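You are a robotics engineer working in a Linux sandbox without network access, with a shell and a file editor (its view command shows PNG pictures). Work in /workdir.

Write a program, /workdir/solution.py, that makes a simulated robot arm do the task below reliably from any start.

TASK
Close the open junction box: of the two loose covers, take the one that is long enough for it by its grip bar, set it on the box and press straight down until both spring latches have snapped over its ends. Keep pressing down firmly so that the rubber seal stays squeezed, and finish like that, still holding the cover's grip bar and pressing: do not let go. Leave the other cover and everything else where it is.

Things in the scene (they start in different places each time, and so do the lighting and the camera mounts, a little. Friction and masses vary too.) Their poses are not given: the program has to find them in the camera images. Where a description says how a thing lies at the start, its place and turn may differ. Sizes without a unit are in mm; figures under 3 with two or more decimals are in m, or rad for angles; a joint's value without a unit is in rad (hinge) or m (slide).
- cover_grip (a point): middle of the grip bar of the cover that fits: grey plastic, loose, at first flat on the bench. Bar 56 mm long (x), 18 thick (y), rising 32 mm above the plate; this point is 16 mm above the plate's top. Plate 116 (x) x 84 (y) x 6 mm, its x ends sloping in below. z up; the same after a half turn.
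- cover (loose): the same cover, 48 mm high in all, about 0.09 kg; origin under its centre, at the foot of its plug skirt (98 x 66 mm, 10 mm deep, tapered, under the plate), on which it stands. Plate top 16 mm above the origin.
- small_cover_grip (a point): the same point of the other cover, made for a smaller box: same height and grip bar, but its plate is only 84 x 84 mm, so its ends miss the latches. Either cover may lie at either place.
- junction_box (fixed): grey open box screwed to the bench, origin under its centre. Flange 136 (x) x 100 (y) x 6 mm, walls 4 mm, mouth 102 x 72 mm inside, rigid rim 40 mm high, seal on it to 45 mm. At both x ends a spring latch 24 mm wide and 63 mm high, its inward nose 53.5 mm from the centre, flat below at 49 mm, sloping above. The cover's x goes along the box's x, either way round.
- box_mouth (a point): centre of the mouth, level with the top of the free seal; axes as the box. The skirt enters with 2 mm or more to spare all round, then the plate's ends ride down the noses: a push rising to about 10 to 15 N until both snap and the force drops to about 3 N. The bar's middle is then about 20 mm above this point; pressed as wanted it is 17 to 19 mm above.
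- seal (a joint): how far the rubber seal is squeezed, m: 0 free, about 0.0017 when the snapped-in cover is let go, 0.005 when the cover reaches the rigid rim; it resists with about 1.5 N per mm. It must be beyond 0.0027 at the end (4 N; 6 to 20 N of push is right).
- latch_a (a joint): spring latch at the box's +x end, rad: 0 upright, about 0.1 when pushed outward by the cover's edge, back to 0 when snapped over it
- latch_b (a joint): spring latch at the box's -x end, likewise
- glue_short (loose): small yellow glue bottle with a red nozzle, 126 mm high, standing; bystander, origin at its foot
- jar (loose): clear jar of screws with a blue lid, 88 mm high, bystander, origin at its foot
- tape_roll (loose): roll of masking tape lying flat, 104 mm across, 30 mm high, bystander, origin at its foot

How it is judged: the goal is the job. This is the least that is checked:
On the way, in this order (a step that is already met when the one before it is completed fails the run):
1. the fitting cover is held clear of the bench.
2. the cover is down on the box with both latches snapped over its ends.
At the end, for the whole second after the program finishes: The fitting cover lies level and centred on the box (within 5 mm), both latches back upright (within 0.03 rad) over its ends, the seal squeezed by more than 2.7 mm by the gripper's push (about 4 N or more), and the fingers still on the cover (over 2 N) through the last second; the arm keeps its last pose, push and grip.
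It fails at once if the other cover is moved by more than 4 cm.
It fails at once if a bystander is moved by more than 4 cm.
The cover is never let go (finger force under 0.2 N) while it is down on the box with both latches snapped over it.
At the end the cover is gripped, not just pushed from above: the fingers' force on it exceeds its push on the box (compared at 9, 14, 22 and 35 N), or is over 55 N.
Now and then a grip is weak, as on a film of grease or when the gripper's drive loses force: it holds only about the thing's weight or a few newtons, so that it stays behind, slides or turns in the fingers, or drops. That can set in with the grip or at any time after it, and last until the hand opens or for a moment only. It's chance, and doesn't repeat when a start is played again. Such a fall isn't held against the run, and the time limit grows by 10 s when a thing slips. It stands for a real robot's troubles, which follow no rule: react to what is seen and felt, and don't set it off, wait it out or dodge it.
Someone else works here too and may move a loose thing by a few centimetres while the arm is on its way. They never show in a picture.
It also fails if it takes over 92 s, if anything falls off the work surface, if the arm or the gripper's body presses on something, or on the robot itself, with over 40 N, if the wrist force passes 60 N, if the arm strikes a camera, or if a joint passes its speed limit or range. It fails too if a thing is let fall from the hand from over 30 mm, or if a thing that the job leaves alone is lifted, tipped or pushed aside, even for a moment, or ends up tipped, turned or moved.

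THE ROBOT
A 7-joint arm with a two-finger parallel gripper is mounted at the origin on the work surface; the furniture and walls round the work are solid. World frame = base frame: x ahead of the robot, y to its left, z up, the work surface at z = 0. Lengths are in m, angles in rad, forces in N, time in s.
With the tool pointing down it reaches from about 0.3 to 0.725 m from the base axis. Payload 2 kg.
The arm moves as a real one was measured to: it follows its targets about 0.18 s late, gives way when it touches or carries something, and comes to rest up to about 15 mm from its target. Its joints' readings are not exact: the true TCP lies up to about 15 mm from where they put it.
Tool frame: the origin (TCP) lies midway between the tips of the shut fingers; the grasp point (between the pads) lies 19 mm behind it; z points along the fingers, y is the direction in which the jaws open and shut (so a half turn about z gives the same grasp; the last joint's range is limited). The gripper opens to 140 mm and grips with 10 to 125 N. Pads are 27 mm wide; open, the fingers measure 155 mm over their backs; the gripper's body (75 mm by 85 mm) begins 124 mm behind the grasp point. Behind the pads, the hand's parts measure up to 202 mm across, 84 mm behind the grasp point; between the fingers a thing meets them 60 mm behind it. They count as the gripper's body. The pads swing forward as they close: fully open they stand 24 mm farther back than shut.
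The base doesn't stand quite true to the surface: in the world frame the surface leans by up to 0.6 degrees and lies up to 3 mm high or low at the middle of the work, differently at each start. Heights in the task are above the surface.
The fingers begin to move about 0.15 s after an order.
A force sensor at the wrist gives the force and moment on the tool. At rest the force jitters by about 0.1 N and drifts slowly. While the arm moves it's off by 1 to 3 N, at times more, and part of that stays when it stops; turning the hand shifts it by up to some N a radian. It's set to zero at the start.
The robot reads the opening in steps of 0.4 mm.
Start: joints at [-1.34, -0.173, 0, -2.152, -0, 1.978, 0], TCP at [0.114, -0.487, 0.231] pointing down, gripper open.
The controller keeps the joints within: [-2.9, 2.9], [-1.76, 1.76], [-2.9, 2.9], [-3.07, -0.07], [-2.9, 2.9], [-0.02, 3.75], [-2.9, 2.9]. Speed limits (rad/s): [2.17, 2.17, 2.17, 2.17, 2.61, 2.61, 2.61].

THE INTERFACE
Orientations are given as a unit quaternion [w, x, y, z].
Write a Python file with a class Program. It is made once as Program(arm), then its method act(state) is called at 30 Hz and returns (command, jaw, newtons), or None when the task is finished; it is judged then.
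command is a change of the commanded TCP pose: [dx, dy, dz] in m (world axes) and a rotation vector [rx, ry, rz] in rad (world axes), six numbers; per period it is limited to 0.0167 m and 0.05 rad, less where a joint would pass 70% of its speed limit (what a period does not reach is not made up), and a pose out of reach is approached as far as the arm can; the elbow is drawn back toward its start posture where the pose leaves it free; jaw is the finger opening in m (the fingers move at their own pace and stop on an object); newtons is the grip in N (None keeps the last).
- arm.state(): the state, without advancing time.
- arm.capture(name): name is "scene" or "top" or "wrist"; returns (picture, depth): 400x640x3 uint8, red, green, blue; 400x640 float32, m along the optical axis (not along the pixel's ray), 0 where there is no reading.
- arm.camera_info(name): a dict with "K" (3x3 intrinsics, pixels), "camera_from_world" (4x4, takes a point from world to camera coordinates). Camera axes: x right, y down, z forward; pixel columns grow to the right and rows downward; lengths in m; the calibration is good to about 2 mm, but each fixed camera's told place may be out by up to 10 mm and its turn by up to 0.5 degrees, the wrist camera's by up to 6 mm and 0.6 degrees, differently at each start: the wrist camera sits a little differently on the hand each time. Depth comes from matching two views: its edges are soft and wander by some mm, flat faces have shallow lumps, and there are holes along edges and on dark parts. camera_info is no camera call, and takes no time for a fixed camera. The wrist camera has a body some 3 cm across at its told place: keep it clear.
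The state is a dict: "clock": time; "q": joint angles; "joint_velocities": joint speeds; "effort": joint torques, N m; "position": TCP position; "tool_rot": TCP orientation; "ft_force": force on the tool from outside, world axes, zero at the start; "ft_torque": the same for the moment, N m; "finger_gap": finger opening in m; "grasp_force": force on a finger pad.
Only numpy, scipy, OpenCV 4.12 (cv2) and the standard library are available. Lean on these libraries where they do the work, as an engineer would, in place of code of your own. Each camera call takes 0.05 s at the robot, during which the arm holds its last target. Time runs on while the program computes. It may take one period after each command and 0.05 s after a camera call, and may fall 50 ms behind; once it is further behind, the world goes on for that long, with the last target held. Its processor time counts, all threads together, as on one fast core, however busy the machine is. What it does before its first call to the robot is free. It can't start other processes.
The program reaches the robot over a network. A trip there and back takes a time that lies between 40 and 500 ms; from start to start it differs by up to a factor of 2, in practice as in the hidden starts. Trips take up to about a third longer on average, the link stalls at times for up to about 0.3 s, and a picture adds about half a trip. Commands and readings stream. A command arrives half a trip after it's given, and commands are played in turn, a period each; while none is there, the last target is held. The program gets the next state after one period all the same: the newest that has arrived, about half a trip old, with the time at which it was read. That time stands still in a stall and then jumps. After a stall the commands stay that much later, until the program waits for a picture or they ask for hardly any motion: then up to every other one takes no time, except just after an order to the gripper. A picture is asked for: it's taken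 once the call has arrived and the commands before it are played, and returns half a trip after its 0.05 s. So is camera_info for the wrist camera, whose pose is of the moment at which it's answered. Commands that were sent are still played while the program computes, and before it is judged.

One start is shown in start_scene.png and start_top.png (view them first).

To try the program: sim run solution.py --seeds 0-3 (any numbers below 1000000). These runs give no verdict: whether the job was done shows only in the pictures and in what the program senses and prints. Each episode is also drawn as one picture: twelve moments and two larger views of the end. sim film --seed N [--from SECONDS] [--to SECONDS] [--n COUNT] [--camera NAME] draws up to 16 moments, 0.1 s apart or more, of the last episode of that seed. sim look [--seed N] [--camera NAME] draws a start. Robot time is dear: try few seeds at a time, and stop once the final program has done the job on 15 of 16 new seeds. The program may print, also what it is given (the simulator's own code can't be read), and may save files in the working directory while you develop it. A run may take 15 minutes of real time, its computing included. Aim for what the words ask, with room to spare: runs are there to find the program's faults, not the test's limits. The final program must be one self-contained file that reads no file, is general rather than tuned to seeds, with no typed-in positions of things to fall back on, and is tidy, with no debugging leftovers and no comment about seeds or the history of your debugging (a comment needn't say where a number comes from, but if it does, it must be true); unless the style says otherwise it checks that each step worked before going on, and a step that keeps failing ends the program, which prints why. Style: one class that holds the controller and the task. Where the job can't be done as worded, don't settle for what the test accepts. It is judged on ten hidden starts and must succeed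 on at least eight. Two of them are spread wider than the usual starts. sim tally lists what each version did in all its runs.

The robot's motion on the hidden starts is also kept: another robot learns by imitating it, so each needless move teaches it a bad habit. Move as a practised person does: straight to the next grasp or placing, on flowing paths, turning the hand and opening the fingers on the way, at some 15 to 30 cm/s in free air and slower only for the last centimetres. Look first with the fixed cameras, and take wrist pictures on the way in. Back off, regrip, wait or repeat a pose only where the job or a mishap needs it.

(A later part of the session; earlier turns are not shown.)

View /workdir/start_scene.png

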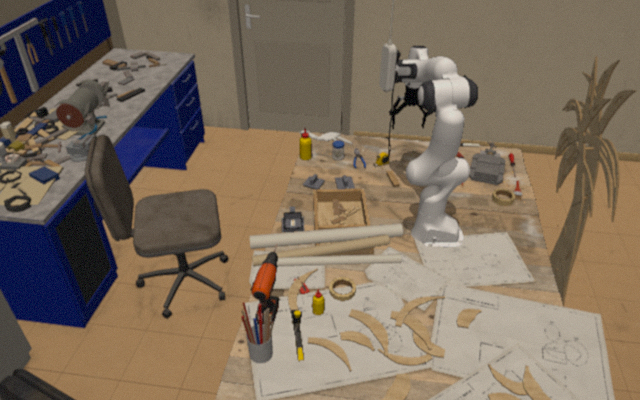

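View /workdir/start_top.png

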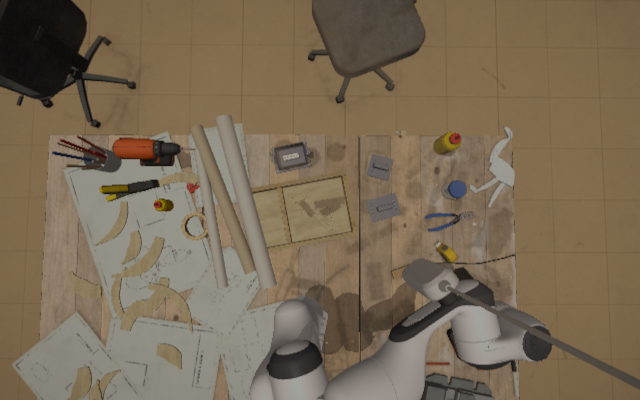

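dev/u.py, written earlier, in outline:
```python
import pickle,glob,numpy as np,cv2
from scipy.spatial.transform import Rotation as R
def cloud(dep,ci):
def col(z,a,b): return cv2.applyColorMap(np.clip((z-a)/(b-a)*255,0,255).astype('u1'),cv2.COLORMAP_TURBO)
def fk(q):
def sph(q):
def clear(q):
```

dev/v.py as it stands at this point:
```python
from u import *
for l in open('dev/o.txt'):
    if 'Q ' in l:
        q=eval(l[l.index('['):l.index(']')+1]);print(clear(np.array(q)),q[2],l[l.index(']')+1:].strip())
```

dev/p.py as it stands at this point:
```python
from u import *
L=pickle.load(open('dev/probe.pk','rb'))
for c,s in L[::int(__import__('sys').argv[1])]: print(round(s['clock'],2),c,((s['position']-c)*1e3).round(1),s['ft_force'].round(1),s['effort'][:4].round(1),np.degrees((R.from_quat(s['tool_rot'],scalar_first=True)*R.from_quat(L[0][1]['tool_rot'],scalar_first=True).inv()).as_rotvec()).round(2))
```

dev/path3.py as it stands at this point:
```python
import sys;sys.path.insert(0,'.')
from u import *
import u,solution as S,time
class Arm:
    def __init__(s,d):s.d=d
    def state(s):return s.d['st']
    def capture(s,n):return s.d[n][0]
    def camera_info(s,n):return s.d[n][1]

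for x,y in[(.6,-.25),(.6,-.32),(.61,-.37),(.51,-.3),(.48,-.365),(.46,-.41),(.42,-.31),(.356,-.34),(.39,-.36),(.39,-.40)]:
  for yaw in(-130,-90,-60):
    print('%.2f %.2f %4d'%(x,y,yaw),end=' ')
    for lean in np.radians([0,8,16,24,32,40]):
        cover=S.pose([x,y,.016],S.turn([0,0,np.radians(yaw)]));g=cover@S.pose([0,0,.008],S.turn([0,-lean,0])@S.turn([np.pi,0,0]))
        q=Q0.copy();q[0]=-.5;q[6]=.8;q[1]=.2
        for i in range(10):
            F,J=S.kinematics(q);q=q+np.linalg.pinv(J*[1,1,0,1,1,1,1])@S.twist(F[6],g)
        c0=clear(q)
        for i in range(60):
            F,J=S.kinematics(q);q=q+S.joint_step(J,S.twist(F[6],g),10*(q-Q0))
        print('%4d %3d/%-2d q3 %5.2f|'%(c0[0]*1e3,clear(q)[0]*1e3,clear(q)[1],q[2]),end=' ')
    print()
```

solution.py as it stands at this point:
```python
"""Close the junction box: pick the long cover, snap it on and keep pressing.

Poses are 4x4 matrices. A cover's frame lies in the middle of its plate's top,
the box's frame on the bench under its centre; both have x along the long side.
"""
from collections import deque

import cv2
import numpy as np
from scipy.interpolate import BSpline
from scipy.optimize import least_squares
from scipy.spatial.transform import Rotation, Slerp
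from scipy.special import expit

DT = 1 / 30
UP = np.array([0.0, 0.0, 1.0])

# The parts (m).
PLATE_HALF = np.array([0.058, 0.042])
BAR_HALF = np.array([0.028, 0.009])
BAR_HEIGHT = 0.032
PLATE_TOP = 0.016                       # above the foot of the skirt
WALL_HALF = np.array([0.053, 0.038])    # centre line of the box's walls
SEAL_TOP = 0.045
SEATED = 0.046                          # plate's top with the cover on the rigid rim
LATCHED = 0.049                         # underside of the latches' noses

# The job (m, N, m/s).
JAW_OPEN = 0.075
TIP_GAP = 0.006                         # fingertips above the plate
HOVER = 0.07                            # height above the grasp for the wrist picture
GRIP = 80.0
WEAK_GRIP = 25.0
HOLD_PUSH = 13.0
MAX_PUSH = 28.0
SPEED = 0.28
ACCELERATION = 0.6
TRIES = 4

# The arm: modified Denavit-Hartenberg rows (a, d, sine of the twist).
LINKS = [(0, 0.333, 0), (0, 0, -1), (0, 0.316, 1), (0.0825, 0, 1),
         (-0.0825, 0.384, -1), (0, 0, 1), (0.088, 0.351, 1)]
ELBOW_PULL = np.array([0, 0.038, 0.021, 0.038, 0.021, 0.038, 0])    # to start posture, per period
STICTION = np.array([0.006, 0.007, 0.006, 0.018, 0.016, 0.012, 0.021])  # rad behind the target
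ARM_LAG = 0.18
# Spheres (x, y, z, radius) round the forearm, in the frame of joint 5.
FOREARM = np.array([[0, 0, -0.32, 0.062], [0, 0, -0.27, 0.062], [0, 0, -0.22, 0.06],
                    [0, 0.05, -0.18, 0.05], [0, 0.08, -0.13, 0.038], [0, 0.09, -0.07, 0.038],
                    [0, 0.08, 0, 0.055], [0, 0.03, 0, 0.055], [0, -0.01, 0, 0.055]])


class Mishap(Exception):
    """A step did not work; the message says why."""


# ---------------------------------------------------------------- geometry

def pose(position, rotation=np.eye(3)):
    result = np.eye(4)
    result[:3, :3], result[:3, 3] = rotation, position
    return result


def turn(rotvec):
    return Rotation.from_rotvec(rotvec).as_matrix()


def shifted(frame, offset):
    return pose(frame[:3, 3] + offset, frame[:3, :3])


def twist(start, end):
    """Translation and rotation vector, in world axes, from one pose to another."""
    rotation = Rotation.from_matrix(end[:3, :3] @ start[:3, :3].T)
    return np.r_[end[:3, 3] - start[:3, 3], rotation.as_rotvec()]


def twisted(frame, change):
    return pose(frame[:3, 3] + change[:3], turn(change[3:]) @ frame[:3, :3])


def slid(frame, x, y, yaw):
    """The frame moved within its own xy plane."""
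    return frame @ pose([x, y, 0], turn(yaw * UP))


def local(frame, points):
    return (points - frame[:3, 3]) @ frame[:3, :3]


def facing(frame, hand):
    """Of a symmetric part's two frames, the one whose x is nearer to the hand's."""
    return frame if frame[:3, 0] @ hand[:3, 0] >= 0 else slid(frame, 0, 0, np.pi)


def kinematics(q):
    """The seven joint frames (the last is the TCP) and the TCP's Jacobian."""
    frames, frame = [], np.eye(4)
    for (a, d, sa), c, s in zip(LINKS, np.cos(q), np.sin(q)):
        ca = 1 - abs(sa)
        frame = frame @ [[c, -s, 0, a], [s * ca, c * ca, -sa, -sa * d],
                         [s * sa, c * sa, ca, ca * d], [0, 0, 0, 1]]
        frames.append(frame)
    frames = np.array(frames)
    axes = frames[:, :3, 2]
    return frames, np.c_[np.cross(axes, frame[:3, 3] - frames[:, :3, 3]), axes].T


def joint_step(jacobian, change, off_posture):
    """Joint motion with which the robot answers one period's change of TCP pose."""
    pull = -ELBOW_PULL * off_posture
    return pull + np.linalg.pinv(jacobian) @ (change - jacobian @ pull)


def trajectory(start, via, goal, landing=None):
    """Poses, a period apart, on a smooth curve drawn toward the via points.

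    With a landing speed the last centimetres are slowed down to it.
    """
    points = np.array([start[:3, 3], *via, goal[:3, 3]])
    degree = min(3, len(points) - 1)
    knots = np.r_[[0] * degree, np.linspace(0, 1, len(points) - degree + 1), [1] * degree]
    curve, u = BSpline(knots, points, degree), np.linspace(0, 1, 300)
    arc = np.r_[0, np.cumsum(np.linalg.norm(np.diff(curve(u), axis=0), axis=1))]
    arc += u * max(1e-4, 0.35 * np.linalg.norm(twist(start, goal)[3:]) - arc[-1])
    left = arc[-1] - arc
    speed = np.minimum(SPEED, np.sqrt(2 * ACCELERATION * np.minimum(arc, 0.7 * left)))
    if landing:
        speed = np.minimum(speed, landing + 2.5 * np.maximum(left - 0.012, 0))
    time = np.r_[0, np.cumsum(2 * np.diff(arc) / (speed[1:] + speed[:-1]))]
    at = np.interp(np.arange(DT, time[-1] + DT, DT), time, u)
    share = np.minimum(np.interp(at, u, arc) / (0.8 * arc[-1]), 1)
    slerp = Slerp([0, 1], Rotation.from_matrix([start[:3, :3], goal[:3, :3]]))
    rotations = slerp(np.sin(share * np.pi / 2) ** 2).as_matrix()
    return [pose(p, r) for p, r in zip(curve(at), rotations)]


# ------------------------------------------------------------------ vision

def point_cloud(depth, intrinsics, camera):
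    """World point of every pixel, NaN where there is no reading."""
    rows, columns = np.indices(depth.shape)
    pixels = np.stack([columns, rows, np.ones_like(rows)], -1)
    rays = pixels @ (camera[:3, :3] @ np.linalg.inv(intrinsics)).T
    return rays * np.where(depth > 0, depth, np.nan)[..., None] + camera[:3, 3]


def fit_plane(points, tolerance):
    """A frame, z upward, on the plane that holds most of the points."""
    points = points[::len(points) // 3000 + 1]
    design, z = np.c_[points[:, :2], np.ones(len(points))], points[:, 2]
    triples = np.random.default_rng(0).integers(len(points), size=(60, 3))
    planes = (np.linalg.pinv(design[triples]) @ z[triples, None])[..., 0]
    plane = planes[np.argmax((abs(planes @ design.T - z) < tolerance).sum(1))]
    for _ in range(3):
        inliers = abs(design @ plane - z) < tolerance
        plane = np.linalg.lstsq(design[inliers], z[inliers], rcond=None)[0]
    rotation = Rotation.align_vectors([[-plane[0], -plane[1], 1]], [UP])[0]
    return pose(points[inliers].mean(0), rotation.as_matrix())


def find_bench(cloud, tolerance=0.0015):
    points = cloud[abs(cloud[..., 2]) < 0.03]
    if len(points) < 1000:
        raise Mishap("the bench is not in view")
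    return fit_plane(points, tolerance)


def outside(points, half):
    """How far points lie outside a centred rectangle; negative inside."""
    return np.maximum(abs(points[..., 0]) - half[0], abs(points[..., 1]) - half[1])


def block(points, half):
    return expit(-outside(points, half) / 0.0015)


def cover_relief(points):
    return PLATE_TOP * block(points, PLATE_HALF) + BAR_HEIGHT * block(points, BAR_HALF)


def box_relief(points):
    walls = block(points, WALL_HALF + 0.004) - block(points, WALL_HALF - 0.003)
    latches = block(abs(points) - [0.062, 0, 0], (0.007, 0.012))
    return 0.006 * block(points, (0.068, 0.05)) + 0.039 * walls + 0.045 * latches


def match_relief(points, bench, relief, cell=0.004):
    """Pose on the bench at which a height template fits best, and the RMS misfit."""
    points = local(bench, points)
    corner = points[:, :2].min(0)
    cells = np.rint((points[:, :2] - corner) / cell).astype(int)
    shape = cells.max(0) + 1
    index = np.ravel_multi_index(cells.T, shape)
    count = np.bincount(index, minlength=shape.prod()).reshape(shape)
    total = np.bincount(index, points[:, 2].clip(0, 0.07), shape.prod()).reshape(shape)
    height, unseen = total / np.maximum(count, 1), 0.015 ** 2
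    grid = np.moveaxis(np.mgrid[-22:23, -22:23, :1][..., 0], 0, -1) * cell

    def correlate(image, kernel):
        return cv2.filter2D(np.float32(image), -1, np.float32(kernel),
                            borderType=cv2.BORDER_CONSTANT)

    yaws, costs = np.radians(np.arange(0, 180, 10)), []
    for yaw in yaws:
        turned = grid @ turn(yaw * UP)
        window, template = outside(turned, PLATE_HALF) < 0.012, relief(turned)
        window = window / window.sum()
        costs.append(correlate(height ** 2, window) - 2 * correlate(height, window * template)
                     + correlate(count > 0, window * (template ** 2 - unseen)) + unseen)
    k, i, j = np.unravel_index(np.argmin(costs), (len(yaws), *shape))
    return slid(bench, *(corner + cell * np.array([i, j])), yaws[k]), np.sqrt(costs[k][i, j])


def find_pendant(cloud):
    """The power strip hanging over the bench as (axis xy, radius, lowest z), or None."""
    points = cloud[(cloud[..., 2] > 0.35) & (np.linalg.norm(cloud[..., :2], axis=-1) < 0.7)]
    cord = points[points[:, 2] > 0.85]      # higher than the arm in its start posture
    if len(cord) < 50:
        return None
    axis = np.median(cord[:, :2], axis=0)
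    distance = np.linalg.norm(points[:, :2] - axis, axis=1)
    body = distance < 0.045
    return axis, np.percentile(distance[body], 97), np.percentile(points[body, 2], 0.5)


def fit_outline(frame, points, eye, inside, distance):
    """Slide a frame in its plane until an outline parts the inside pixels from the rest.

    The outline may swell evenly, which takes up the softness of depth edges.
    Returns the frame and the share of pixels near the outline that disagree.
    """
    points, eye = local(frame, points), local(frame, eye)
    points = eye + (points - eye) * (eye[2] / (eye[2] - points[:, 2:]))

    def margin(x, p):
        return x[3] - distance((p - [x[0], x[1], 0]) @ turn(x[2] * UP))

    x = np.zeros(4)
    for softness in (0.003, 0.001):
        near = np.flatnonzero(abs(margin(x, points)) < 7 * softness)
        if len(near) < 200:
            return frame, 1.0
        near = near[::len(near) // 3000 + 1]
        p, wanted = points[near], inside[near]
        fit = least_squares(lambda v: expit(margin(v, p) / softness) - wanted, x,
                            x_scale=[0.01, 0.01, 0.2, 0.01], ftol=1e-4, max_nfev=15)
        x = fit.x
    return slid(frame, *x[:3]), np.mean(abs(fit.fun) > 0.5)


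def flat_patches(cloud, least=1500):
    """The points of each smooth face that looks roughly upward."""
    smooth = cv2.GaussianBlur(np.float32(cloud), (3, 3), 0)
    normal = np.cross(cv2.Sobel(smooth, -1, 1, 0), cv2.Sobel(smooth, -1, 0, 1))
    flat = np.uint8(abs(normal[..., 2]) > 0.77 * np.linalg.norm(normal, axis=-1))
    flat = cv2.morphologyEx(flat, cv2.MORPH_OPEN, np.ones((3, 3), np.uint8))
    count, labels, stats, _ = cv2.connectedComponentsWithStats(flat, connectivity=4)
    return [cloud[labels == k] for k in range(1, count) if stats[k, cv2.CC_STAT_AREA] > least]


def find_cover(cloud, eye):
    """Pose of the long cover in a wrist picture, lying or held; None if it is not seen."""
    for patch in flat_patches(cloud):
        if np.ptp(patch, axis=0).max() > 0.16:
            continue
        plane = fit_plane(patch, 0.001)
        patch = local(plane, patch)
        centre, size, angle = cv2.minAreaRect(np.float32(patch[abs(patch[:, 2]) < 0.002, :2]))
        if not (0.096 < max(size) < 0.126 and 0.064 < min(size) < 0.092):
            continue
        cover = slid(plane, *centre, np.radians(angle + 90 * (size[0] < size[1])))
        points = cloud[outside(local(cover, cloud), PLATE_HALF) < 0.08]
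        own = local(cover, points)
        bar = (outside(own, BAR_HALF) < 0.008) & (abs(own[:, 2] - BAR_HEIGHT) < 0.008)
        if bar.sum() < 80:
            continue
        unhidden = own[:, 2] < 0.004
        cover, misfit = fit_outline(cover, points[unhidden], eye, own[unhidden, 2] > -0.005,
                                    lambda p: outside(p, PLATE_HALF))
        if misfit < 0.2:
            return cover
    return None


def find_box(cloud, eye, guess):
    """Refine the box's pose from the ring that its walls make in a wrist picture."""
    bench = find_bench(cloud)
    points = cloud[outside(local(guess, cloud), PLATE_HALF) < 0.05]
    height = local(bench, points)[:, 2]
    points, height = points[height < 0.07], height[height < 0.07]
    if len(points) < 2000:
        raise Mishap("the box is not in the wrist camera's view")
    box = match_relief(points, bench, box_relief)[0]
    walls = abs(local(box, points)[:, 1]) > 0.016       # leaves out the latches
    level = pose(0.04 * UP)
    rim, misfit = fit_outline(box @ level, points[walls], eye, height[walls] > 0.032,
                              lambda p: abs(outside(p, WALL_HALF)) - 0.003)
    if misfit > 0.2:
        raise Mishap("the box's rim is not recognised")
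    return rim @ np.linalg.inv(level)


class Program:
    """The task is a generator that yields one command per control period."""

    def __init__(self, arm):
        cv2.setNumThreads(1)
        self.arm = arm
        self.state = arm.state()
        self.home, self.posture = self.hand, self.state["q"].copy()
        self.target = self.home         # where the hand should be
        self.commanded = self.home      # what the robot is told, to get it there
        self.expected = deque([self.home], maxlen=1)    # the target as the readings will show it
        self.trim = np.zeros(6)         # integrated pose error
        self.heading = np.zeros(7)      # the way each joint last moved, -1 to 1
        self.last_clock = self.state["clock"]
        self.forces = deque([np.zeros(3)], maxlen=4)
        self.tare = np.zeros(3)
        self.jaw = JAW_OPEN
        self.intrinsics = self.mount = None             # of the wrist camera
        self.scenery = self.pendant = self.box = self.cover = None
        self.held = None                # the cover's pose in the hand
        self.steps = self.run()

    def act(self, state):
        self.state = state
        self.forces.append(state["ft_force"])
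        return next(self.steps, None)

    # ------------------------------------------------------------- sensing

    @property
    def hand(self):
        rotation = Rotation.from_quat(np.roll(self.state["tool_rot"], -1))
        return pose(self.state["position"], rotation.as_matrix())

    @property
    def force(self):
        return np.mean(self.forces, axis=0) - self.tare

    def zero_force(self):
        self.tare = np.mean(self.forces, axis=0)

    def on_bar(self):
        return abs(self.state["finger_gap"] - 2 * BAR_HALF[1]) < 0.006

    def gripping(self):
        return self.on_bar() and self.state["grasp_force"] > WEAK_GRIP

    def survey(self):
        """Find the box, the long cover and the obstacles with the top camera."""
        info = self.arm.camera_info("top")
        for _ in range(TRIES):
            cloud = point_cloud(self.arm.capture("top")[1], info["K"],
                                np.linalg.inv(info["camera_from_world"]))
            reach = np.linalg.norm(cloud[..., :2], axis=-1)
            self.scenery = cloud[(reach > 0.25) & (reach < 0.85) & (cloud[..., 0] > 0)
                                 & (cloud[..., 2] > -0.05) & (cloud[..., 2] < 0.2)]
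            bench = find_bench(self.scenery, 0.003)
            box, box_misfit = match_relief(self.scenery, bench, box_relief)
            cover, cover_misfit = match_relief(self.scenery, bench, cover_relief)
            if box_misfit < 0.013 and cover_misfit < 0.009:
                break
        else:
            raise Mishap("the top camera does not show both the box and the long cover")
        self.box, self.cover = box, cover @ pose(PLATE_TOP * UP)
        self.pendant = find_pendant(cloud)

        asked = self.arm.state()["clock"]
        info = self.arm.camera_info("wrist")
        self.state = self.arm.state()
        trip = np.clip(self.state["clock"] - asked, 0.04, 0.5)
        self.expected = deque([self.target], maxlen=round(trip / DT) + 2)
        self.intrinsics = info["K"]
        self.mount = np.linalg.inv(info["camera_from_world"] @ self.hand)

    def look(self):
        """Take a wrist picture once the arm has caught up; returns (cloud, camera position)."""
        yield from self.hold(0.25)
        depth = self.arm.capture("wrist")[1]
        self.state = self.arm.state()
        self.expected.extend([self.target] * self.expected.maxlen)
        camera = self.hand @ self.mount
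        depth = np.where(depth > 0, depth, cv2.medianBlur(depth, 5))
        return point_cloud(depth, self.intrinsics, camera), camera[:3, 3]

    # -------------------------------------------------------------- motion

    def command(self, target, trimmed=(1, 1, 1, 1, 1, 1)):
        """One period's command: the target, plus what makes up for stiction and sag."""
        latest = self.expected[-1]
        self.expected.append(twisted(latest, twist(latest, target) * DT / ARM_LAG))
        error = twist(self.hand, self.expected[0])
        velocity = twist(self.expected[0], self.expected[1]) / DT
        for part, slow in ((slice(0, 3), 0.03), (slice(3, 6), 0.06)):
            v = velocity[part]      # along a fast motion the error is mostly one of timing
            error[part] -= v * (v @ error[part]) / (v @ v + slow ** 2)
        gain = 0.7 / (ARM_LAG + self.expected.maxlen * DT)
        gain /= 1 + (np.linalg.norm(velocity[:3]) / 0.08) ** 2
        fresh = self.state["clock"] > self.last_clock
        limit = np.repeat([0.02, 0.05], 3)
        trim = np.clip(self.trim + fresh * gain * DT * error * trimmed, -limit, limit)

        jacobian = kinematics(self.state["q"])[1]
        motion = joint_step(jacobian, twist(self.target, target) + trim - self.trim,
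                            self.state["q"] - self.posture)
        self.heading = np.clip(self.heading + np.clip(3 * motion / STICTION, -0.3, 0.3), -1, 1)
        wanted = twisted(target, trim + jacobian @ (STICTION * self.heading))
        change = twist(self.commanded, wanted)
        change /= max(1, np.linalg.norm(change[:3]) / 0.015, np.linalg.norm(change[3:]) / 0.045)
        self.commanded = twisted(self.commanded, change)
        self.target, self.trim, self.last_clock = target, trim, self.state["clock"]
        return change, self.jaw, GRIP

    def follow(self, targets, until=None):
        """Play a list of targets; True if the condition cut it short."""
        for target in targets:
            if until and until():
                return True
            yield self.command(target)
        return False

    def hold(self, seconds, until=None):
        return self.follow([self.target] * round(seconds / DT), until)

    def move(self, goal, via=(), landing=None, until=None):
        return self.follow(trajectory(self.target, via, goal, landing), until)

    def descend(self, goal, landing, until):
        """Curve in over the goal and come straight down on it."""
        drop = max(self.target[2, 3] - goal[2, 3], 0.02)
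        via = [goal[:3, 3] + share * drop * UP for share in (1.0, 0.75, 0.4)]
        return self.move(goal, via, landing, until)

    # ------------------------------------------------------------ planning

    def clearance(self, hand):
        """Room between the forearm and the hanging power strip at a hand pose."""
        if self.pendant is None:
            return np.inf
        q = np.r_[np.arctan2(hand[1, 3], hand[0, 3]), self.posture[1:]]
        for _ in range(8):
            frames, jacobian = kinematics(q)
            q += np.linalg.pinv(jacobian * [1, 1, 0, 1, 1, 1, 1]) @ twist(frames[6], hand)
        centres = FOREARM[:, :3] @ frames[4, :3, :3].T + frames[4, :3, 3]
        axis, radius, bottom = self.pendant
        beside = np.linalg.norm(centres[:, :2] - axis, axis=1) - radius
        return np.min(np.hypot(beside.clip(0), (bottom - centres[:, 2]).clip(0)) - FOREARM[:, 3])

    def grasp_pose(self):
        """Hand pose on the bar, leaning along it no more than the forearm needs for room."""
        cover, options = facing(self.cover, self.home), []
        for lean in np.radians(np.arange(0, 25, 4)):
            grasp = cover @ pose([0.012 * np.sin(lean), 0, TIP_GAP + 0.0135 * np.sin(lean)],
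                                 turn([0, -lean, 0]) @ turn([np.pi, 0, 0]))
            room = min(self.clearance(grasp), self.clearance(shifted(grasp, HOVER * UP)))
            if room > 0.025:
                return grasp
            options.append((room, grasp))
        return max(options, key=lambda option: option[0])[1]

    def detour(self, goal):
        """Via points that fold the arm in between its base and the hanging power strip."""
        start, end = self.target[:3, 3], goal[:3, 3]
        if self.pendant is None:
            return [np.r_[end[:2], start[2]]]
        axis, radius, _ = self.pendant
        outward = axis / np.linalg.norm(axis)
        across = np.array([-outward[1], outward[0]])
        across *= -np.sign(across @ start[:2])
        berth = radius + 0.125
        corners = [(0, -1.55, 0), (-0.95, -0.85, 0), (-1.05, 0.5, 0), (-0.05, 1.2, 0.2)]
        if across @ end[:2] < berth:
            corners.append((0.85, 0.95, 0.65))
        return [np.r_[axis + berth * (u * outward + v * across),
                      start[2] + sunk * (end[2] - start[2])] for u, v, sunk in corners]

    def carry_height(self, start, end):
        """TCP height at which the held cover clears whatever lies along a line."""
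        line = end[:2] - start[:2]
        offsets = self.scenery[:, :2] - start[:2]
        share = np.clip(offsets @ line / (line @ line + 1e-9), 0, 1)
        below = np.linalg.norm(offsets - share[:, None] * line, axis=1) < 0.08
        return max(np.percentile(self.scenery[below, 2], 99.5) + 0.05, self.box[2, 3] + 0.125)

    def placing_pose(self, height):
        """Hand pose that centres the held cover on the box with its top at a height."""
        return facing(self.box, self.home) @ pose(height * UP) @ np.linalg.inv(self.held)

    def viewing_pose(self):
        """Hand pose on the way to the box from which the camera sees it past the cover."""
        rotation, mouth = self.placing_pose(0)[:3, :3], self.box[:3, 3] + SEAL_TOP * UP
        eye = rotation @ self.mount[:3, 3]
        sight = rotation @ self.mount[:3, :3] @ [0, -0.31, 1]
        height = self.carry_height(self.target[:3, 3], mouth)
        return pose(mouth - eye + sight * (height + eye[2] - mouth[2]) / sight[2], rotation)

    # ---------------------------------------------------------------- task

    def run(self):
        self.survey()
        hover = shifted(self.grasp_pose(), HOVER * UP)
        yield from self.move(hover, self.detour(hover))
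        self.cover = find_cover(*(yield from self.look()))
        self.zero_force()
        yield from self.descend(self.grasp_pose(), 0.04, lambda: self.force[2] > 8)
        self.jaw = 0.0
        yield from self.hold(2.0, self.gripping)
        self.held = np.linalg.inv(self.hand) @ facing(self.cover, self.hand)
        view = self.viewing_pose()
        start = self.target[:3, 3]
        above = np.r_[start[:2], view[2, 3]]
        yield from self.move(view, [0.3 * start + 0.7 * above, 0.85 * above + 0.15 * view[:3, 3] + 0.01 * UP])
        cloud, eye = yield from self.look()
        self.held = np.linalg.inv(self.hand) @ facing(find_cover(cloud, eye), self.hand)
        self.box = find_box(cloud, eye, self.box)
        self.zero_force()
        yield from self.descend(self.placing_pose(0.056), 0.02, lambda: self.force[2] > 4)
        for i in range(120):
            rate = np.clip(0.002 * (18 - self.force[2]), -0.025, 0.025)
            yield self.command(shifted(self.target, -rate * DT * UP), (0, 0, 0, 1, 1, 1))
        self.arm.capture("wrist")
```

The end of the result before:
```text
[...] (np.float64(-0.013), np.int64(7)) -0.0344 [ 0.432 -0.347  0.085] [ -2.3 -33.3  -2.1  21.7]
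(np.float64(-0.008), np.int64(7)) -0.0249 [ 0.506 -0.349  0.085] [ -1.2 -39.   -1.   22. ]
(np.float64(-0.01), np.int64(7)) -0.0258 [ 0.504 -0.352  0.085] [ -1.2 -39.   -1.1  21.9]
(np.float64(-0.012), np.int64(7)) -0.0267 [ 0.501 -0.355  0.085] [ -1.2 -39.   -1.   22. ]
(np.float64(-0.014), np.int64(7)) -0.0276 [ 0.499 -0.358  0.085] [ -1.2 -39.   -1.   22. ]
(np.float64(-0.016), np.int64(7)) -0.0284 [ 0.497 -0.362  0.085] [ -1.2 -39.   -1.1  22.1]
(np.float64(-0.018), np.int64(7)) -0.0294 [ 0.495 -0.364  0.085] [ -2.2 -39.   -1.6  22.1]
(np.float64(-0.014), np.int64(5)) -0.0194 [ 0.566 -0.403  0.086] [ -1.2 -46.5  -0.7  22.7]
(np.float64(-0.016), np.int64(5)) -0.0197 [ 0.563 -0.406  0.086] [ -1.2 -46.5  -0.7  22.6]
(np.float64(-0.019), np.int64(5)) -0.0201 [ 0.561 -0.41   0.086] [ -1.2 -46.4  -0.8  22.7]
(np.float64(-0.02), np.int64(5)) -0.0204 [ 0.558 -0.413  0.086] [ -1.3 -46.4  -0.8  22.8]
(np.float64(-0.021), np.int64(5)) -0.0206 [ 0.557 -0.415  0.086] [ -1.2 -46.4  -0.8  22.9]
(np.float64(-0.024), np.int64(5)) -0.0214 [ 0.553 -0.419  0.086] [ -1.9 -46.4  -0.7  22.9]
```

```bash
cd /workdir; cat > dev/reg.py <<'E'
import sys;sys.path.insert(0,'.')
from u import *
import solution as S
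from scipy.optimize import least_squares
TUBES=[(4,-.33,-.25,.058),(3,.03,.08,.058),(5,-.01,.03,.045),(3,-.08,-.03,.058)]
D=[]
for f in sorted(glob.glob('dev/g*.pkl')):
    d=pickle.load(open(f,'rb'));(im,dep),ci=d['top'];c=S.point_cloud(dep,ci['K'],np.linalg.inv(ci['camera_from_world']));P=c[c[...,2]>.35];F=S.kinematics(d['st']['q'])[0];o=[]
    for j,a,b,r in TUBES:
        l=S.local(F[j],P);o.append(P[(l[:,2]>a)&(l[:,2]<b)&(np.hypot(l[:,0],l[:,1])<r+.025)])
    ax=np.median(P[P[:,2]>.85,:2],0);B=P[np.linalg.norm(P[:,:2]-ax,axis=1)<.045];off=np.linalg.norm(B[:,:2]-ax,axis=1)>.02;top=np.percentile(B[off,2],97)
    lid=B[abs(B[:,2]-top)<.012];rect=cv2.minAreaRect(np.float32(lid[:,:2]))
    D.append((F,o,rect,top,np.percentile(B[:,2],.5),ax))
def res(t,rad,F,o): return np.concatenate([np.linalg.norm(S.local(F[T[0]],p+t)[:,:2],axis=1)-r for T,p,r in zip(TUBES,o,rad)])
f=least_squares(lambda x:np.concatenate([res(x[4+3*i:7+3*i],x[:4],*d[:2]) for i,d in enumerate(D)]),np.r_[[T[3] for T in TUBES],np.zeros(36)],loss='cauchy',f_scale=.002)
print(f.x[:4],np.median(abs(f.fun)),[len(p) for p in D[0][1]]);t=f.x[4:].reshape(-1,3);print(t.mean(0),t.std(0))
for d,t in zip(D,t):print(t,np.r_[d[2][0],d[3]]+t,round(d[4]+t[2],4),np.array(d[2][1]),round(d[2][2]),d[5]+t[:2])
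E
python3 dev/reg.py
```

```text
[ 0.054  -0.1153  0.0479  0.0519] 0.0013763428233792702 [1243, 0, 894, 1015]
[-0.0007  0.0002 -0.0002] [0.0049 0.0038 0.0048]
[-0.0068 -0.0011 -0.0034] [ 0.2342 -0.2869  0.9859] 0.5489 [0.0368 0.0057] 63 [ 0.2415 -0.2724]
[-0.0102 -0.0051 -0.0008] [ 0.2407 -0.2789  1.0487] 0.554 [0.0415 0.0062] 68 [ 0.2474 -0.2623]
[-0.0055  0.0003 -0.0047] [ 0.2306 -0.2932  1.0142] 0.5442 [0.0456 0.0057] 64 [ 0.2395 -0.2744]
[-0.0028  0.0055 -0.0063] [ 0.2244 -0.2804  1.0467] 0.5293 [0.0372 0.0069] 61 [ 0.2324 -0.2667]
[0.0009 0.0041 0.0026] [ 0.227  -0.2891  0.9713] 0.5451 [0.0393 0.006 ] 63 [ 0.2348 -0.2733]
[-0.0009  0.0045 -0.0051] [ 0.2378 -0.2826  1.0112] 0.553 [0.0416 0.006 ] 67 [ 0.245  -0.2654]
[ 0.0053 -0.0043  0.0096] [ 0.2383 -0.281   1.0079] 0.5434 [0.0403 0.0064] 62 [ 0.2475 -0.2661]
[ 0.0048 -0.0064  0.0047] [ 0.2409 -0.2845  1.021 ] 0.5367 [0.0454 0.0064] 60 [ 0.2508 -0.267 ]
[-0.0001  0.0033 -0.0052] [ 0.2417 -0.2782  1.0463] 0.5542 [0.035  0.0057] 64 [ 0.2489 -0.2647]
[-0.0002 -0.0014  0.0051] [ 0.2339 -0.2924  1.0242] 0.5408 [0.0416 0.0056] 67 [ 0.2417 -0.2758]
[ 0.007   0.0019 -0.0009] [ 0.2322 -0.2777  1.0018] 0.5369 [0.0378 0.0066] 64 [ 0.2388 -0.262 ]
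[-0.0002  0.0011  0.0018] [ 0.2422 -0.2894  1.0532] 0.5263 [0.0421 0.0058] 63 [ 0.2497 -0.273 ]
```

```bash
cd /workdir; sed -i 's/(3,.03,.08,.058),//; s/x\[4+3\*i:7+3\*i\],x\[:4\]/x[3+3*i:6+3*i],x[:3]/; s/f.x\[:4\]/f.x[:3]/; s/f.x\[4:\]/f.x[3:]/; s/off=np.linalg.norm(B\[:,:2\]-ax,axis=1)>.02;top=np.percentile(B\[off,2\],97)/n,e=np.histogram(B[:,2],np.arange(.35,.85,.004));top=e[n.argmax()]+.002/; s/lid=B\[abs(B\[:,2\]-top)<.012\]/lid=B[abs(B[:,2]-top)<.012];top=np.median(lid[:,2])/' dev/reg.py; python3 dev/reg.py
```

```text
[0.054  0.0479 0.0519] 0.0013763838029219669 [1243, 894, 1015]
[-0.0007  0.0002 -0.0002] [0.0049 0.0038 0.0048]
[-0.0068 -0.0011 -0.0034] [ 0.2384 -0.2712  0.7367] 0.5489 [0.0461 0.0609] 22 [ 0.2415 -0.2724]
[-0.0102 -0.0051 -0.0008] [ 0.2424 -0.2668  0.7366] 0.554 [0.0381 0.0571] 36 [ 0.2474 -0.2623]
[-0.0055  0.0003 -0.0047] [ 0.2377 -0.2743  0.7334] 0.5442 [0.0397 0.0575] 35 [ 0.2395 -0.2744]
[-0.0028  0.0055 -0.0063] [ 0.2292 -0.2712  0.7314] 0.5293 [0.0434 0.0582] 34 [ 0.2324 -0.2667]
[0.0009 0.0041 0.0026] [ 0.2345 -0.2739  0.7351] 0.5451 [0.0419 0.06  ] 38 [ 0.2348 -0.2733]
[-0.0009  0.0045 -0.0051] [ 0.2374 -0.2699  0.7352] 0.553 [0.0487 0.059 ] 36 [ 0.245  -0.2654]
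[ 0.0053 -0.0043  0.0096] [ 0.2421 -0.2688  0.74  ] 0.5434 [0.0395 0.0588] 35 [ 0.2475 -0.2661]
[ 0.0048 -0.0064  0.0047] [ 0.2431 -0.2689  0.7358] 0.5367 [0.0434 0.0593] 35 [ 0.2508 -0.267 ]
[-0.0001  0.0033 -0.0052] [ 0.2464 -0.2686  0.7395] 0.5542 [0.0496 0.061 ] 7 [ 0.2489 -0.2647]
[-0.0002 -0.0014  0.0051] [ 0.2394 -0.2754  0.7322] 0.5408 [0.0458 0.0585] 21 [ 0.2417 -0.2758]
[ 0.007   0.0019 -0.0009] [ 0.2358 -0.2655  0.733 ] 0.5369 [0.0384 0.0574] 38 [ 0.2388 -0.262 ]
[-0.0002  0.0011  0.0018] [ 0.2436 -0.2719  0.7358] 0.5263 [0.0495 0.0599] 24 [ 0.2497 -0.273 ]
```

```bash
cd /workdir; python3 - <<'E'
s=open('solution.py').read()
a=s.index('def find_pendant');b=s.index('def fit_outline')
s=s[:a]+'''def register(points, frames):
    """Shift a fixed camera's points so that the arm appears where its joints put it."""
    tubes = []
    for joint, start, end, radius in TUBES:
        x, y, z = local(frames[joint], points).T
        near = (z > start) & (z < end) & (np.hypot(x, y) < radius + 0.025)
        tubes.append((frames[joint], points[near], radius))

    def gaps(shift):
        return np.concatenate([np.linalg.norm(local(frame, p + shift)[:, :2], axis=1) - radius
                               for frame, p, radius in tubes] + [shift])

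    return points + least_squares(gaps, np.zeros(3), loss="cauchy", f_scale=0.002).x


def find_pendant(cloud, frames):
    """The hanging power strip as (frame at its lower end, half sizes), or None."""
    high = (cloud[..., 2] > 0.35) & (np.linalg.norm(cloud[..., :2], axis=-1) < 0.7)
    points = register(cloud[high], frames)
    cord = points[:, 2] > 0.85          # higher than the arm in its start posture
    if cord.sum() < 50:
        return None
    axis = np.median(points[cord, :2], axis=0)
    body = points[~cord & (np.linalg.norm(points[:, :2] - axis, axis=1) < 0.045)]
    counts, levels = np.histogram(body[:, 2], np.arange(0.35, 0.85, 0.004))
    lid = levels[np.argmax(counts)]
    side = np.float32(body[body[:, 2] < lid - 0.07, :2])
    dx, dy = cv2.fitLine(side, cv2.DIST_L1, 0, 1e-4, 1e-3).ravel()[:2]
    frame = slid(np.eye(4), 0, 0, np.arctan2(dy, dx))
    shell = local(frame, body[abs(body[:, 2] - lid + 0.045) > 0.025])   # without the plug
    low, high = np.percentile(shell, [0.5, 99.5], axis=0)
    return frame @ pose(np.r_[(low + high)[:2] / 2, low[2] - 0.012]), (high - low)[:2] / 2


'''+s[b:]
s=s.replace("find_pendant(cloud)\n","find_pendant(cloud, kinematics(self.posture)[0])\n")
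s=s.replace('''

class Mishap''','''# Round parts of the arm about a joint's axis: (joint index, from z, to z, radius).
TUBES = [(3, -0.08, -0.03, 0.052), (4, -0.33, -0.25, 0.054), (5, -0.01, 0.03, 0.048)]


class Mishap''',1)
open('solution.py','w').write(s)
s=open('dev/path.py').read().split('for f in')[0]
open('dev/w.py','w').write(s+'''
def prog(f='dev/g0.pkl'):
    p=S.Program(Arm(pickle.load(open(f,'rb'))));p.survey();return p
def clearb(q,pd):
    l=S.local(pd[0],sph(q));d=np.linalg.norm(np.c_[abs(l[:,:2])-pd[1],-l[:,2]].clip(0),axis=1)-SP[:,4];return round(float(d.min()),3),int(d.argmin())
''')
E
cat > dev/v.py <<'E'
from w import *
for f in sorted(glob.glob('dev/g*.pkl'))[::-1]:
    p=prog(f);print(p.pendant[0][:3,3],p.pendant[0][:2,0],p.pendant[1])
for l in [l for l in open('dev/o.txt') if 'Q ' in l][5::6]:
    q=eval(l[l.index('['):l.index(']')+1]);print(clearb(np.array(q),p.pendant))
print(clearb(Q0,p.pendant),clearb(pickle.load(open('dev/probe.pk','rb'))[0][1]['q']*0+[-1.2874,-0.2007,0.0554,-2.1796,0.0007,1.9782,0.0898],p.pendant))
for x,y in[(.6,-.32),(.61,-.37),(.48,-.365),(.46,-.41),(.356,-.34),(.39,-.36),(.39,-.40)]:
  for yaw in(-130,-90,-60):
    print('%.2f %.2f %4d'%(x,y,yaw),end=' ')
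    for roll in np.radians([0,-10,10]):
      for lean in np.radians([0,8,16,24,32]):
        cover=S.pose([x,y,.016],S.turn([0,0,np.radians(yaw)]));g=cover@S.pose([0,0,.008],S.turn([roll,0,0])@S.turn([0,-lean,0])@S.turn([np.pi,0,0]))
        q=Q0.copy();q[0]=-.5;q[6]=.8;q[1]=.2
        for i in range(10):
            F,J=S.kinematics(q);q=q+np.linalg.pinv(J*[1,1,0,1,1,1,1])@S.twist(F[6],g)
        print('%4d'%(clearb(q,p.pendant)[0]*1e3),end='')
      print(' |',end='')
    print()
E
python3 dev/v.py
```

```text
[ 0.242  -0.2762  0.4947] [ 0.6095 -0.7928] [0.0342 0.0247]
[ 0.234  -0.2675  0.5014] [ 0.6386 -0.7695] [0.031  0.0225]
[ 0.237  -0.2751  0.5062] [ 0.6623 -0.7493] [0.0316 0.0223]
[ 0.2427 -0.2702  0.5271] [ 0.621  -0.7838] [0.0314 0.0226]
[ 0.2449 -0.2691  0.5093] [ 0.6614 -0.75  ] [0.033  0.0217]
[ 0.241  -0.2712  0.5175] [ 0.6396 -0.7687] [0.0331 0.0231]
[ 0.239  -0.2697  0.5297] [ 0.6451 -0.7641] [0.0317 0.0231]
[ 0.2326 -0.276   0.5284] [ 0.6476 -0.762 ] [0.0313 0.0262]
[ 0.2283 -0.273   0.472 ] [ 0.6319 -0.7751] [0.0311 0.0247]
[ 0.2361 -0.2753  0.5175] [ 0.6245 -0.781 ] [0.0306 0.0242]
[ 0.2411 -0.2683  0.5291] [ 0.6402 -0.7682] [0.0314 0.0227]
[ 0.2369 -0.2738  0.5287] [ 0.6187 -0.7856] [0.0318 0.0221]
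(0.003, 8)
(-0.013, 7)
(-0.003, 7)
(-0.01, 6)
(0.02, 9) (-0.021, 10)
0.60 -0.32 -130   24  23  25  35  56 |  -2   9  30  61 102 |  41  47  44  45  53 |
0.60 -0.32  -90   24  37  46  52  58 |   5  18  32  44  55 |  28  40  48  60  64 |
0.60 -0.32  -60   24  44  50  48  48 |  14  33  48  58  63 |  19  29  35  23  63 |
0.61 -0.37 -130    2   2   9  27  57 |  15  32  62 114 166 |  23  27  24  26  37 |
0.61 -0.37  -90    2  16  26  33  39 |  10   5  14  25  35 |  10  22  32  41  46 |
0.61 -0.37  -60    2  24  32  30  27 |   1  12  28  39  45 |   3  11  18  11 114 |
0.48 -0.36 -130  -15   3  24  46  42 | -16   5  26  21  21 | -14   2  23  43  61 |
0.48 -0.36  -90  -15   2  12  23  40 |   1  15  30  44  60 | -27 -13  -8  -4  14 |
0.48 -0.36  -60  -15  -8  -7 -13 -18 |   7  14  16  14  16 | -33 -24  -5  -7  48 |
0.46 -0.41 -130  -41 -23  -2  21  35 | -40 -19   3  15  11 | -41 -25  -4  15  38 |
0.46 -0.41  -90  -41 -23 -16  -8   7 | -23 -10   3  16  30 | -53 -41 -33 -33 -21 |
0.46 -0.41  -60  -41 -33 -34 -34 -41 | -18 -12 -12 -18 -19 | -60 -52 -31 526  11 |
0.36 -0.34 -130   -4   1   9  23  45 | -46 -25  -2  23  44 |  35  34  31  34  48 |
0.36 -0.34  -90   -4  19  33  40  47 | -26  -2  18  33  48 |  15  44  52  45 263 |
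0.36 -0.34  -60   -4  27  49  46  36 |  -9  17  35  44  48 |  -9  23  49  55  75 |
0.39 -0.36 -130  -32 -19  -2  21  44 | -42 -18   1  21  45 |   4   5   8  20  43 |
0.39 -0.36  -90  -32  -9   6  15  26 | -26 -11   5  21  37 |  -9  13  22  18 469 |
0.39 -0.36  -60  -32  -3  18  19 -27 | -20  -5  10  17  21 | -29   2  26 -46  52 |
0.39 -0.40 -130  -58 -43 -22   3  23 | -56 -39 -19   3  27 | -20 -19 -18  -5  20 |
0.39 -0.40  -90  -58 -35 -18 -10  -1 | -39 -28 -17  -3  12 | -34 -11   1  -3 375 |
0.39 -0.40  -60  -58 -27  -4   1 116 | -36 -31 -15  -6  -3 | -54 -23   0 -58  32 |
```

```bash
cd /workdir; cat > dev/ed.py <<'E'
class Ed:
    def __enter__(s): s.s=open('/workdir/solution.py').read();return s
    def __exit__(s,e,*a):
        if e is None: open('/workdir/solution.py','w').write(s.s)
    def rep(s,a,b): assert s.s.count(a)==1,(a,s.s.count(a));s.s=s.s.replace(a,b)
    def cut(s,a,b,t): i=s.s.index(a);j=s.s.index(b,i) if b else len(s.s);s.s=s.s[:i]+t+s.s[j:]
E
cd dev; python3 - <<'E'
from ed import *
with Ed() as e:
    e.cut("    dx, dy = cv2.fitLine","def fit_outline",'''    dx, dy, x, y = cv2.fitLine(side, cv2.DIST_L1, 0, 1e-4, 1e-3).ravel()
    face = slid(np.eye(4), x, y, np.arctan2(dy, dx))
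    body = local(face, body)
    shell = body[(abs(body[:, 1]) < 0.003) | (body[:, 2] > lid - 0.015)]
    low, high = np.percentile(shell, [0.5, 99.5], axis=0)
    bottom = low[2] - 0.015             # its rounded lower end is hidden from above
    return face @ pose([*(low + high)[:2] / 2, bottom]), (high - low)[:2] / 2


''')
    e.rep("Rotation, Slerp","Rotation")
    e.cut("def trajectory","# ------------------------------------------------------------------ vision",'''def trajectory(poses, landing=None):
    """Targets, a period apart, from the first pose to the last, drawn toward those between.

    With a landing speed the last centimetres are slowed down to it.
    """
    points = np.array([twist(poses[0], p) for p in poses])
    degree = min(3, len(points) - 1)
    knots = np.r_[[0] * degree, np.linspace(0, 1, len(points) - degree + 1), [1] * degree]
    curve, u = BSpline(knots, points, degree), np.linspace(0, 1, 300)
    steps = np.diff(curve(u), axis=0) * np.repeat([1, SPEED / TURN_SPEED], 3)
    arc = np.r_[0, np.cumsum(np.linalg.norm(steps, axis=1) + 1e-7)]
    left = arc[-1] - arc
    speed = np.minimum(SPEED, np.sqrt(2 * ACCELERATION * np.minimum(arc, 0.7 * left)))
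    if landing:
        speed = np.minimum(speed, landing + 2.5 * np.maximum(left - 0.012, 0))
    time = np.r_[0, np.cumsum(2 * np.diff(arc) / (speed[1:] + speed[:-1]))]
    at = np.interp(np.arange(DT, time[-1] + DT, DT), time, u)
    return [twisted(poses[0], change) for change in curve(at)]


''')
    e.rep("SPEED = 0.28\n","SPEED = 0.3\nTURN_SPEED = 1.6\n")
E
cd ..; cat > dev/v.py <<'E'
from w import *
from scipy.optimize import minimize
for f in sorted(glob.glob('dev/g*.pkl'))[::-1]:
    p=prog(f);print(p.pendant[0][:3,3],p.pendant[1])
axis=p.pendant[0][:2,3];ou=axis/np.linalg.norm(axis);ac=np.array([-ou[1],ou[0]])
cab=np.array([[.215,-.295,.7],[.21,-.298,.5],[.2,-.33,.28],[.197,-.39,.14],[.19,-.5,.05]]);cab=np.vstack([np.linspace(a,b,20) for a,b in zip(cab,cab[1:])])
def ev(C):
  o=[]
  for x,y,yaw,lean in[(.6,-.25,-90,0),(.6,-.32,-90,0),(.6,-.32,-60,0),(.6,-.32,-125,0),(.48,-.365,-130,16),(.48,-.365,-90,20),(.356,-.34,-90,8),(.39,-.36,-60,16)]:
    cover=S.pose([x,y,.016],S.turn([0,0,np.radians(yaw)]));g=cover@S.pose([0,0,.008],S.turn([0,-np.radians(lean),0])@S.turn([np.pi,0,0]));h=g@S.pose([-.015,0,-.075])
    tw=S.twist(p.home,h);via=[]
    for u,v,z,r,sw in C:
        t=S.twisted(p.home,np.r_[0,0,z*tw[2],r*tw[3:]+[0,0,sw]]);t[:2,3]=axis+u*ou+v*ac;via.append(t)
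    via.append(S.shifted(h,np.r_[.06*ac-.01*ou,.015]))
    T1=S.trajectory([p.home,*via,h]);q=Q0.copy();c=[];vm=0;cc=1;Q=[]
    for t in T1+[h]*18+S.trajectory([h,g],.04):
        F,J=S.kinematics(q);dq=S.joint_step(J,S.twist(F[6],t),q-p.posture);q=q+dq;vm=max(vm,(abs(dq)/[2.17,2.17,2.17,2.17,2.61,2.61,2.61]).max()*30);c.append(clearb(q,p.pendant));Q.append(q)
        cc=min(cc,(np.linalg.norm(sph(q)[13:,None]-cab,axis=2).min(1)-SP[13:,4]).min())
    n=len(T1);print('  ',x,y,yaw,min(c[:35]),min(c[35:80]),min(c[80:n]),min(c[n:]),'q3 %.2f v %.2f cab %.3f T %.1f'%(Q[n][2],vm,cc,n/30))
for s in((0,0,0,0),(0,.1,.7,.7),(0,.2,1.1,1.1)):
  for u in(-.17,-.14):
    print(s,u);ev([(0,-.26,0,0,s[0]),(u+.01,-.14,0,0,s[1]),(u,.08,.1,0,s[2]),(-.01,.21,.4,.2,s[3])])
E
python3 dev/v.py
```

```text
[ 0.2433 -0.2721  0.5452] [0.0298 0.0214]
[ 0.2361 -0.2649  0.5395] [0.0283 0.0198]
[ 0.2385 -0.275   0.5454] [0.0285 0.0212]
[ 0.2438 -0.2697  0.5476] [0.029  0.0214]
[ 0.2452 -0.2668  0.5409] [0.0294 0.0198]
[ 0.2428 -0.2682  0.5475] [0.03   0.0198]
[ 0.2402 -0.2675  0.5513] [0.0287 0.021 ]
[ 0.2337 -0.2742  0.5414] [0.0293 0.0241]
[ 0.2309 -0.2706  0.5406] [0.0295 0.0212]
[ 0.2393 -0.273   0.5403] [0.0285 0.0202]
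[ 0.2416 -0.2673  0.5447] [0.0293 0.0217]
[ 0.2385 -0.2725  0.5462] [0.0286 0.0201]
(0, 0, 0, 0) -0.17
   0.6 -0.25 -90 (0.026, 9) (0.072, 17) (0.03, 6) (0.033, 5) q3 0.42 v 0.56 cab 0.057 T 3.7
   0.6 -0.32 -90 (0.026, 9) (0.072, 17) (0.002, 6) (0.005, 6) q3 0.35 v 0.55 cab 0.057 T 3.8
   0.6 -0.32 -60 (0.026, 9) (0.07, 17) (0.004, 6) (0.006, 6) q3 0.33 v 0.54 cab 0.057 T 3.8
   0.6 -0.32 -125 (0.026, 9) (0.073, 15) (0.001, 6) (0.004, 6) q3 0.35 v 0.54 cab 0.057 T 3.9
   0.48 -0.365 -130 (0.026, 9) (0.076, 15) (0.001, 5) (0.005, 5) q3 0.48 v 0.70 cab 0.057 T 3.8
   0.48 -0.365 -90 (0.026, 9) (0.077, 15) (0.031, 7) (0.003, 7) q3 0.63 v 0.69 cab 0.057 T 3.6
   0.356 -0.34 -90 (0.026, 9) (0.074, 15) (0.06, 14) (0.021, 7) q3 0.47 v 0.52 cab 0.038 T 3.4
   0.39 -0.36 -60 (0.026, 9) (0.075, 17) (0.056, 14) (0.021, 7) q3 0.38 v 0.49 cab 0.030 T 3.4
(0, 0, 0, 0) -0.14
   0.6 -0.25 -90 (0.026, 9) (0.049, 15) (0.033, 6) (0.036, 5) q3 0.40 v 0.55 cab 0.045 T 3.6
   0.6 -0.32 -90 (0.026, 9) (0.049, 15) (0.005, 6) (0.007, 6) q3 0.33 v 0.53 cab 0.045 T 3.7
   0.6 -0.32 -60 (0.026, 9) (0.049, 15) (0.006, 6) (0.008, 6) q3 0.32 v 0.53 cab 0.045 T 3.7
   0.6 -0.32 -125 (0.026, 9) (0.049, 15) (0.004, 6) (0.007, 6) q3 0.32 v 0.52 cab 0.045 T 3.8
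   0.48 -0.365 -130 (0.026, 9) (0.05, 15) (0.005, 5) (0.008, 5) q3 0.45 v 0.67 cab 0.045 T 3.6
   0.48 -0.365 -90 (0.026, 9) (0.05, 15) (0.032, 7) (0.004, 7) q3 0.59 v 0.65 cab 0.045 T 3.5
   0.356 -0.34 -90 (0.026, 9) (0.049, 15) (0.06, 14) (0.021, 7) q3 0.45 v 0.50 cab 0.038 T 3.2
   0.39 -0.36 -60 (0.026, 9) (0.05, 15) (0.056, 14) (0.021, 7) q3 0.35 v 0.46 cab 0.030 T 3.3
(0, 0.1, 0.7, 0.7) -0.17
   0.6 -0.25 -90 (0.026, 9) (0.057, 17) (0.043, 5) (0.043, 4) q3 0.31 v 0.51 cab 0.059 T 3.9
   0.6 -0.32 -90 (0.026, 9) (0.057, 17) (0.016, 6) (0.017, 6) q3 0.25 v 0.52 cab 0.059 T 4.0
   0.6 -0.32 -60 (0.026, 9) (0.057, 17) (0.016, 5) (0.017, 5) q3 0.24 v 0.53 cab 0.059 T 3.9
   0.6 -0.32 -125 (0.026, 9) (0.057, 17) (0.016, 6) (0.018, 6) q3 0.23 v 0.53 cab 0.059 T 4.2
   0.48 -0.365 -130 (0.026, 9) (0.06, 17) (0.013, 5) (0.014, 5) q3 0.37 v 0.70 cab 0.059 T 4.0
   0.48 -0.365 -90 (0.026, 9) (0.06, 17) (0.034, 7) (0.006, 7) q3 0.52 v 0.70 cab 0.059 T 3.8
   0.356 -0.34 -90 (0.026, 9) (0.058, 17) (0.06, 14) (0.021, 7) q3 0.41 v 0.50 cab 0.038 T 3.6
   0.39 -0.36 -60 (0.026, 9) (0.059, 17) (0.056, 14) (0.021, 7) q3 0.36 v 0.48 cab 0.030 T 3.5
(0, 0.1, 0.7, 0.7) -0.14
   0.6 -0.25 -90 (0.026, 9) (0.044, 17) (0.045, 5) (0.043, 4) q3 0.29 v 0.48 cab 0.048 T 3.8
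   0.6 -0.32 -90 (0.026, 9) (0.044, 17) (0.018, 6) (0.019, 6) q3 0.23 v 0.50 cab 0.048 T 3.9
   0.6 -0.32 -60 (0.026, 9) (0.044, 17) (0.017, 5) (0.018, 5) q3 0.23 v 0.51 cab 0.048 T 3.8
   0.6 -0.32 -125 (0.026, 9) (0.045, 17) (0.018, 6) (0.02, 6) q3 0.22 v 0.52 cab 0.048 T 4.0
   0.48 -0.365 -130 (0.026, 9) (0.046, 17) (0.015, 5) (0.015, 5) q3 0.34 v 0.69 cab 0.048 T 3.9
   0.48 -0.365 -90 (0.026, 9) (0.046, 17) (0.035, 7) (0.007, 7) q3 0.50 v 0.69 cab 0.048 T 3.7
   0.356 -0.34 -90 (0.026, 9) (0.045, 17) (0.06, 14) (0.021, 7) q3 0.39 v 0.47 cab 0.038 T 3.5
   0.39 -0.36 -60 (0.026, 9) (0.046, 17) (0.056, 14) (0.021, 7) q3 0.34 v 0.46 cab 0.031 T 3.4
(0, 0.2, 1.1, 1.1) -0.17
   0.6 -0.25 -90 (0.026, 9) (0.053, 17) (0.05, 5) (0.044, 4) q3 0.25 v 0.52 cab 0.060 T 4.1
   0.6 -0.32 -90 (0.026, 9) (0.053, 17) (0.023, 6) (0.024, 4) q3 0.19 v 0.52 cab 0.060 T 4.2
   0.6 -0.32 -60 (0.026, 9) (0.053, 17) (0.022, 5) (0.022, 5) q3 0.18 v 0.53 cab 0.060 T 4.0
   0.6 -0.32 -125 (0.026, 9) (0.054, 17) (0.024, 6) (0.025, 4) q3 0.17 v 0.54 cab 0.060 T 4.4
   0.48 -0.365 -130 (0.026, 9) (0.055, 17) (0.019, 5) (0.017, 5) q3 0.31 v 0.69 cab 0.060 T 4.3
   0.48 -0.365 -90 (0.026, 9) (0.056, 17) (0.036, 7) (0.008, 7) q3 0.47 v 0.74 cab 0.060 T 4.0
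   0.356 -0.34 -90 (0.026, 9) (0.054, 17) (0.06, 14) (0.021, 7) q3 0.38 v 0.50 cab 0.038 T 3.8
   0.39 -0.36 -60 (0.026, 9) (0.055, 17) (0.056, 14) (0.021, 7) q3 0.34 v 0.48 cab 0.031 T 3.7
(0, 0.2, 1.1, 1.1) -0.14
   0.6 -0.25 -90 (0.026, 9) (0.039, 17) (0.051, 5) (0.045, 4) q3 0.24 v 0.52 cab 0.039 T 4.0
   0.6 -0.32 -90 (0.026, 9) (0.039, 17) (0.025, 6) (0.025, 4) q3 0.17 v 0.49 cab 0.039 T 4.1
   0.6 -0.32 -60 (0.026, 9) (0.039, 17) (0.023, 5) (0.024, 4) q3 0.17 v 0.51 cab 0.039 T 3.9
   0.6 -0.32 -125 (0.026, 9) (0.04, 17) (0.026, 6) (0.025, 4) q3 0.16 v 0.54 cab 0.040 T 4.3
   0.48 -0.365 -130 (0.026, 9) (0.04, 17) (0.021, 5) (0.018, 5) q3 0.29 v 0.69 cab 0.040 T 4.2
   0.48 -0.365 -90 (0.026, 9) (0.041, 17) (0.037, 7) (0.009, 7) q3 0.45 v 0.73 cab 0.040 T 3.9
   0.356 -0.34 -90 (0.026, 9) (0.04, 17) (0.06, 14) (0.021, 7) q3 0.36 v 0.49 cab 0.038 T 3.7
   0.39 -0.36 -60 (0.026, 9) (0.04, 17) (0.056, 14) (0.021, 7) q3 0.33 v 0.44 cab 0.031 T 3.6
```

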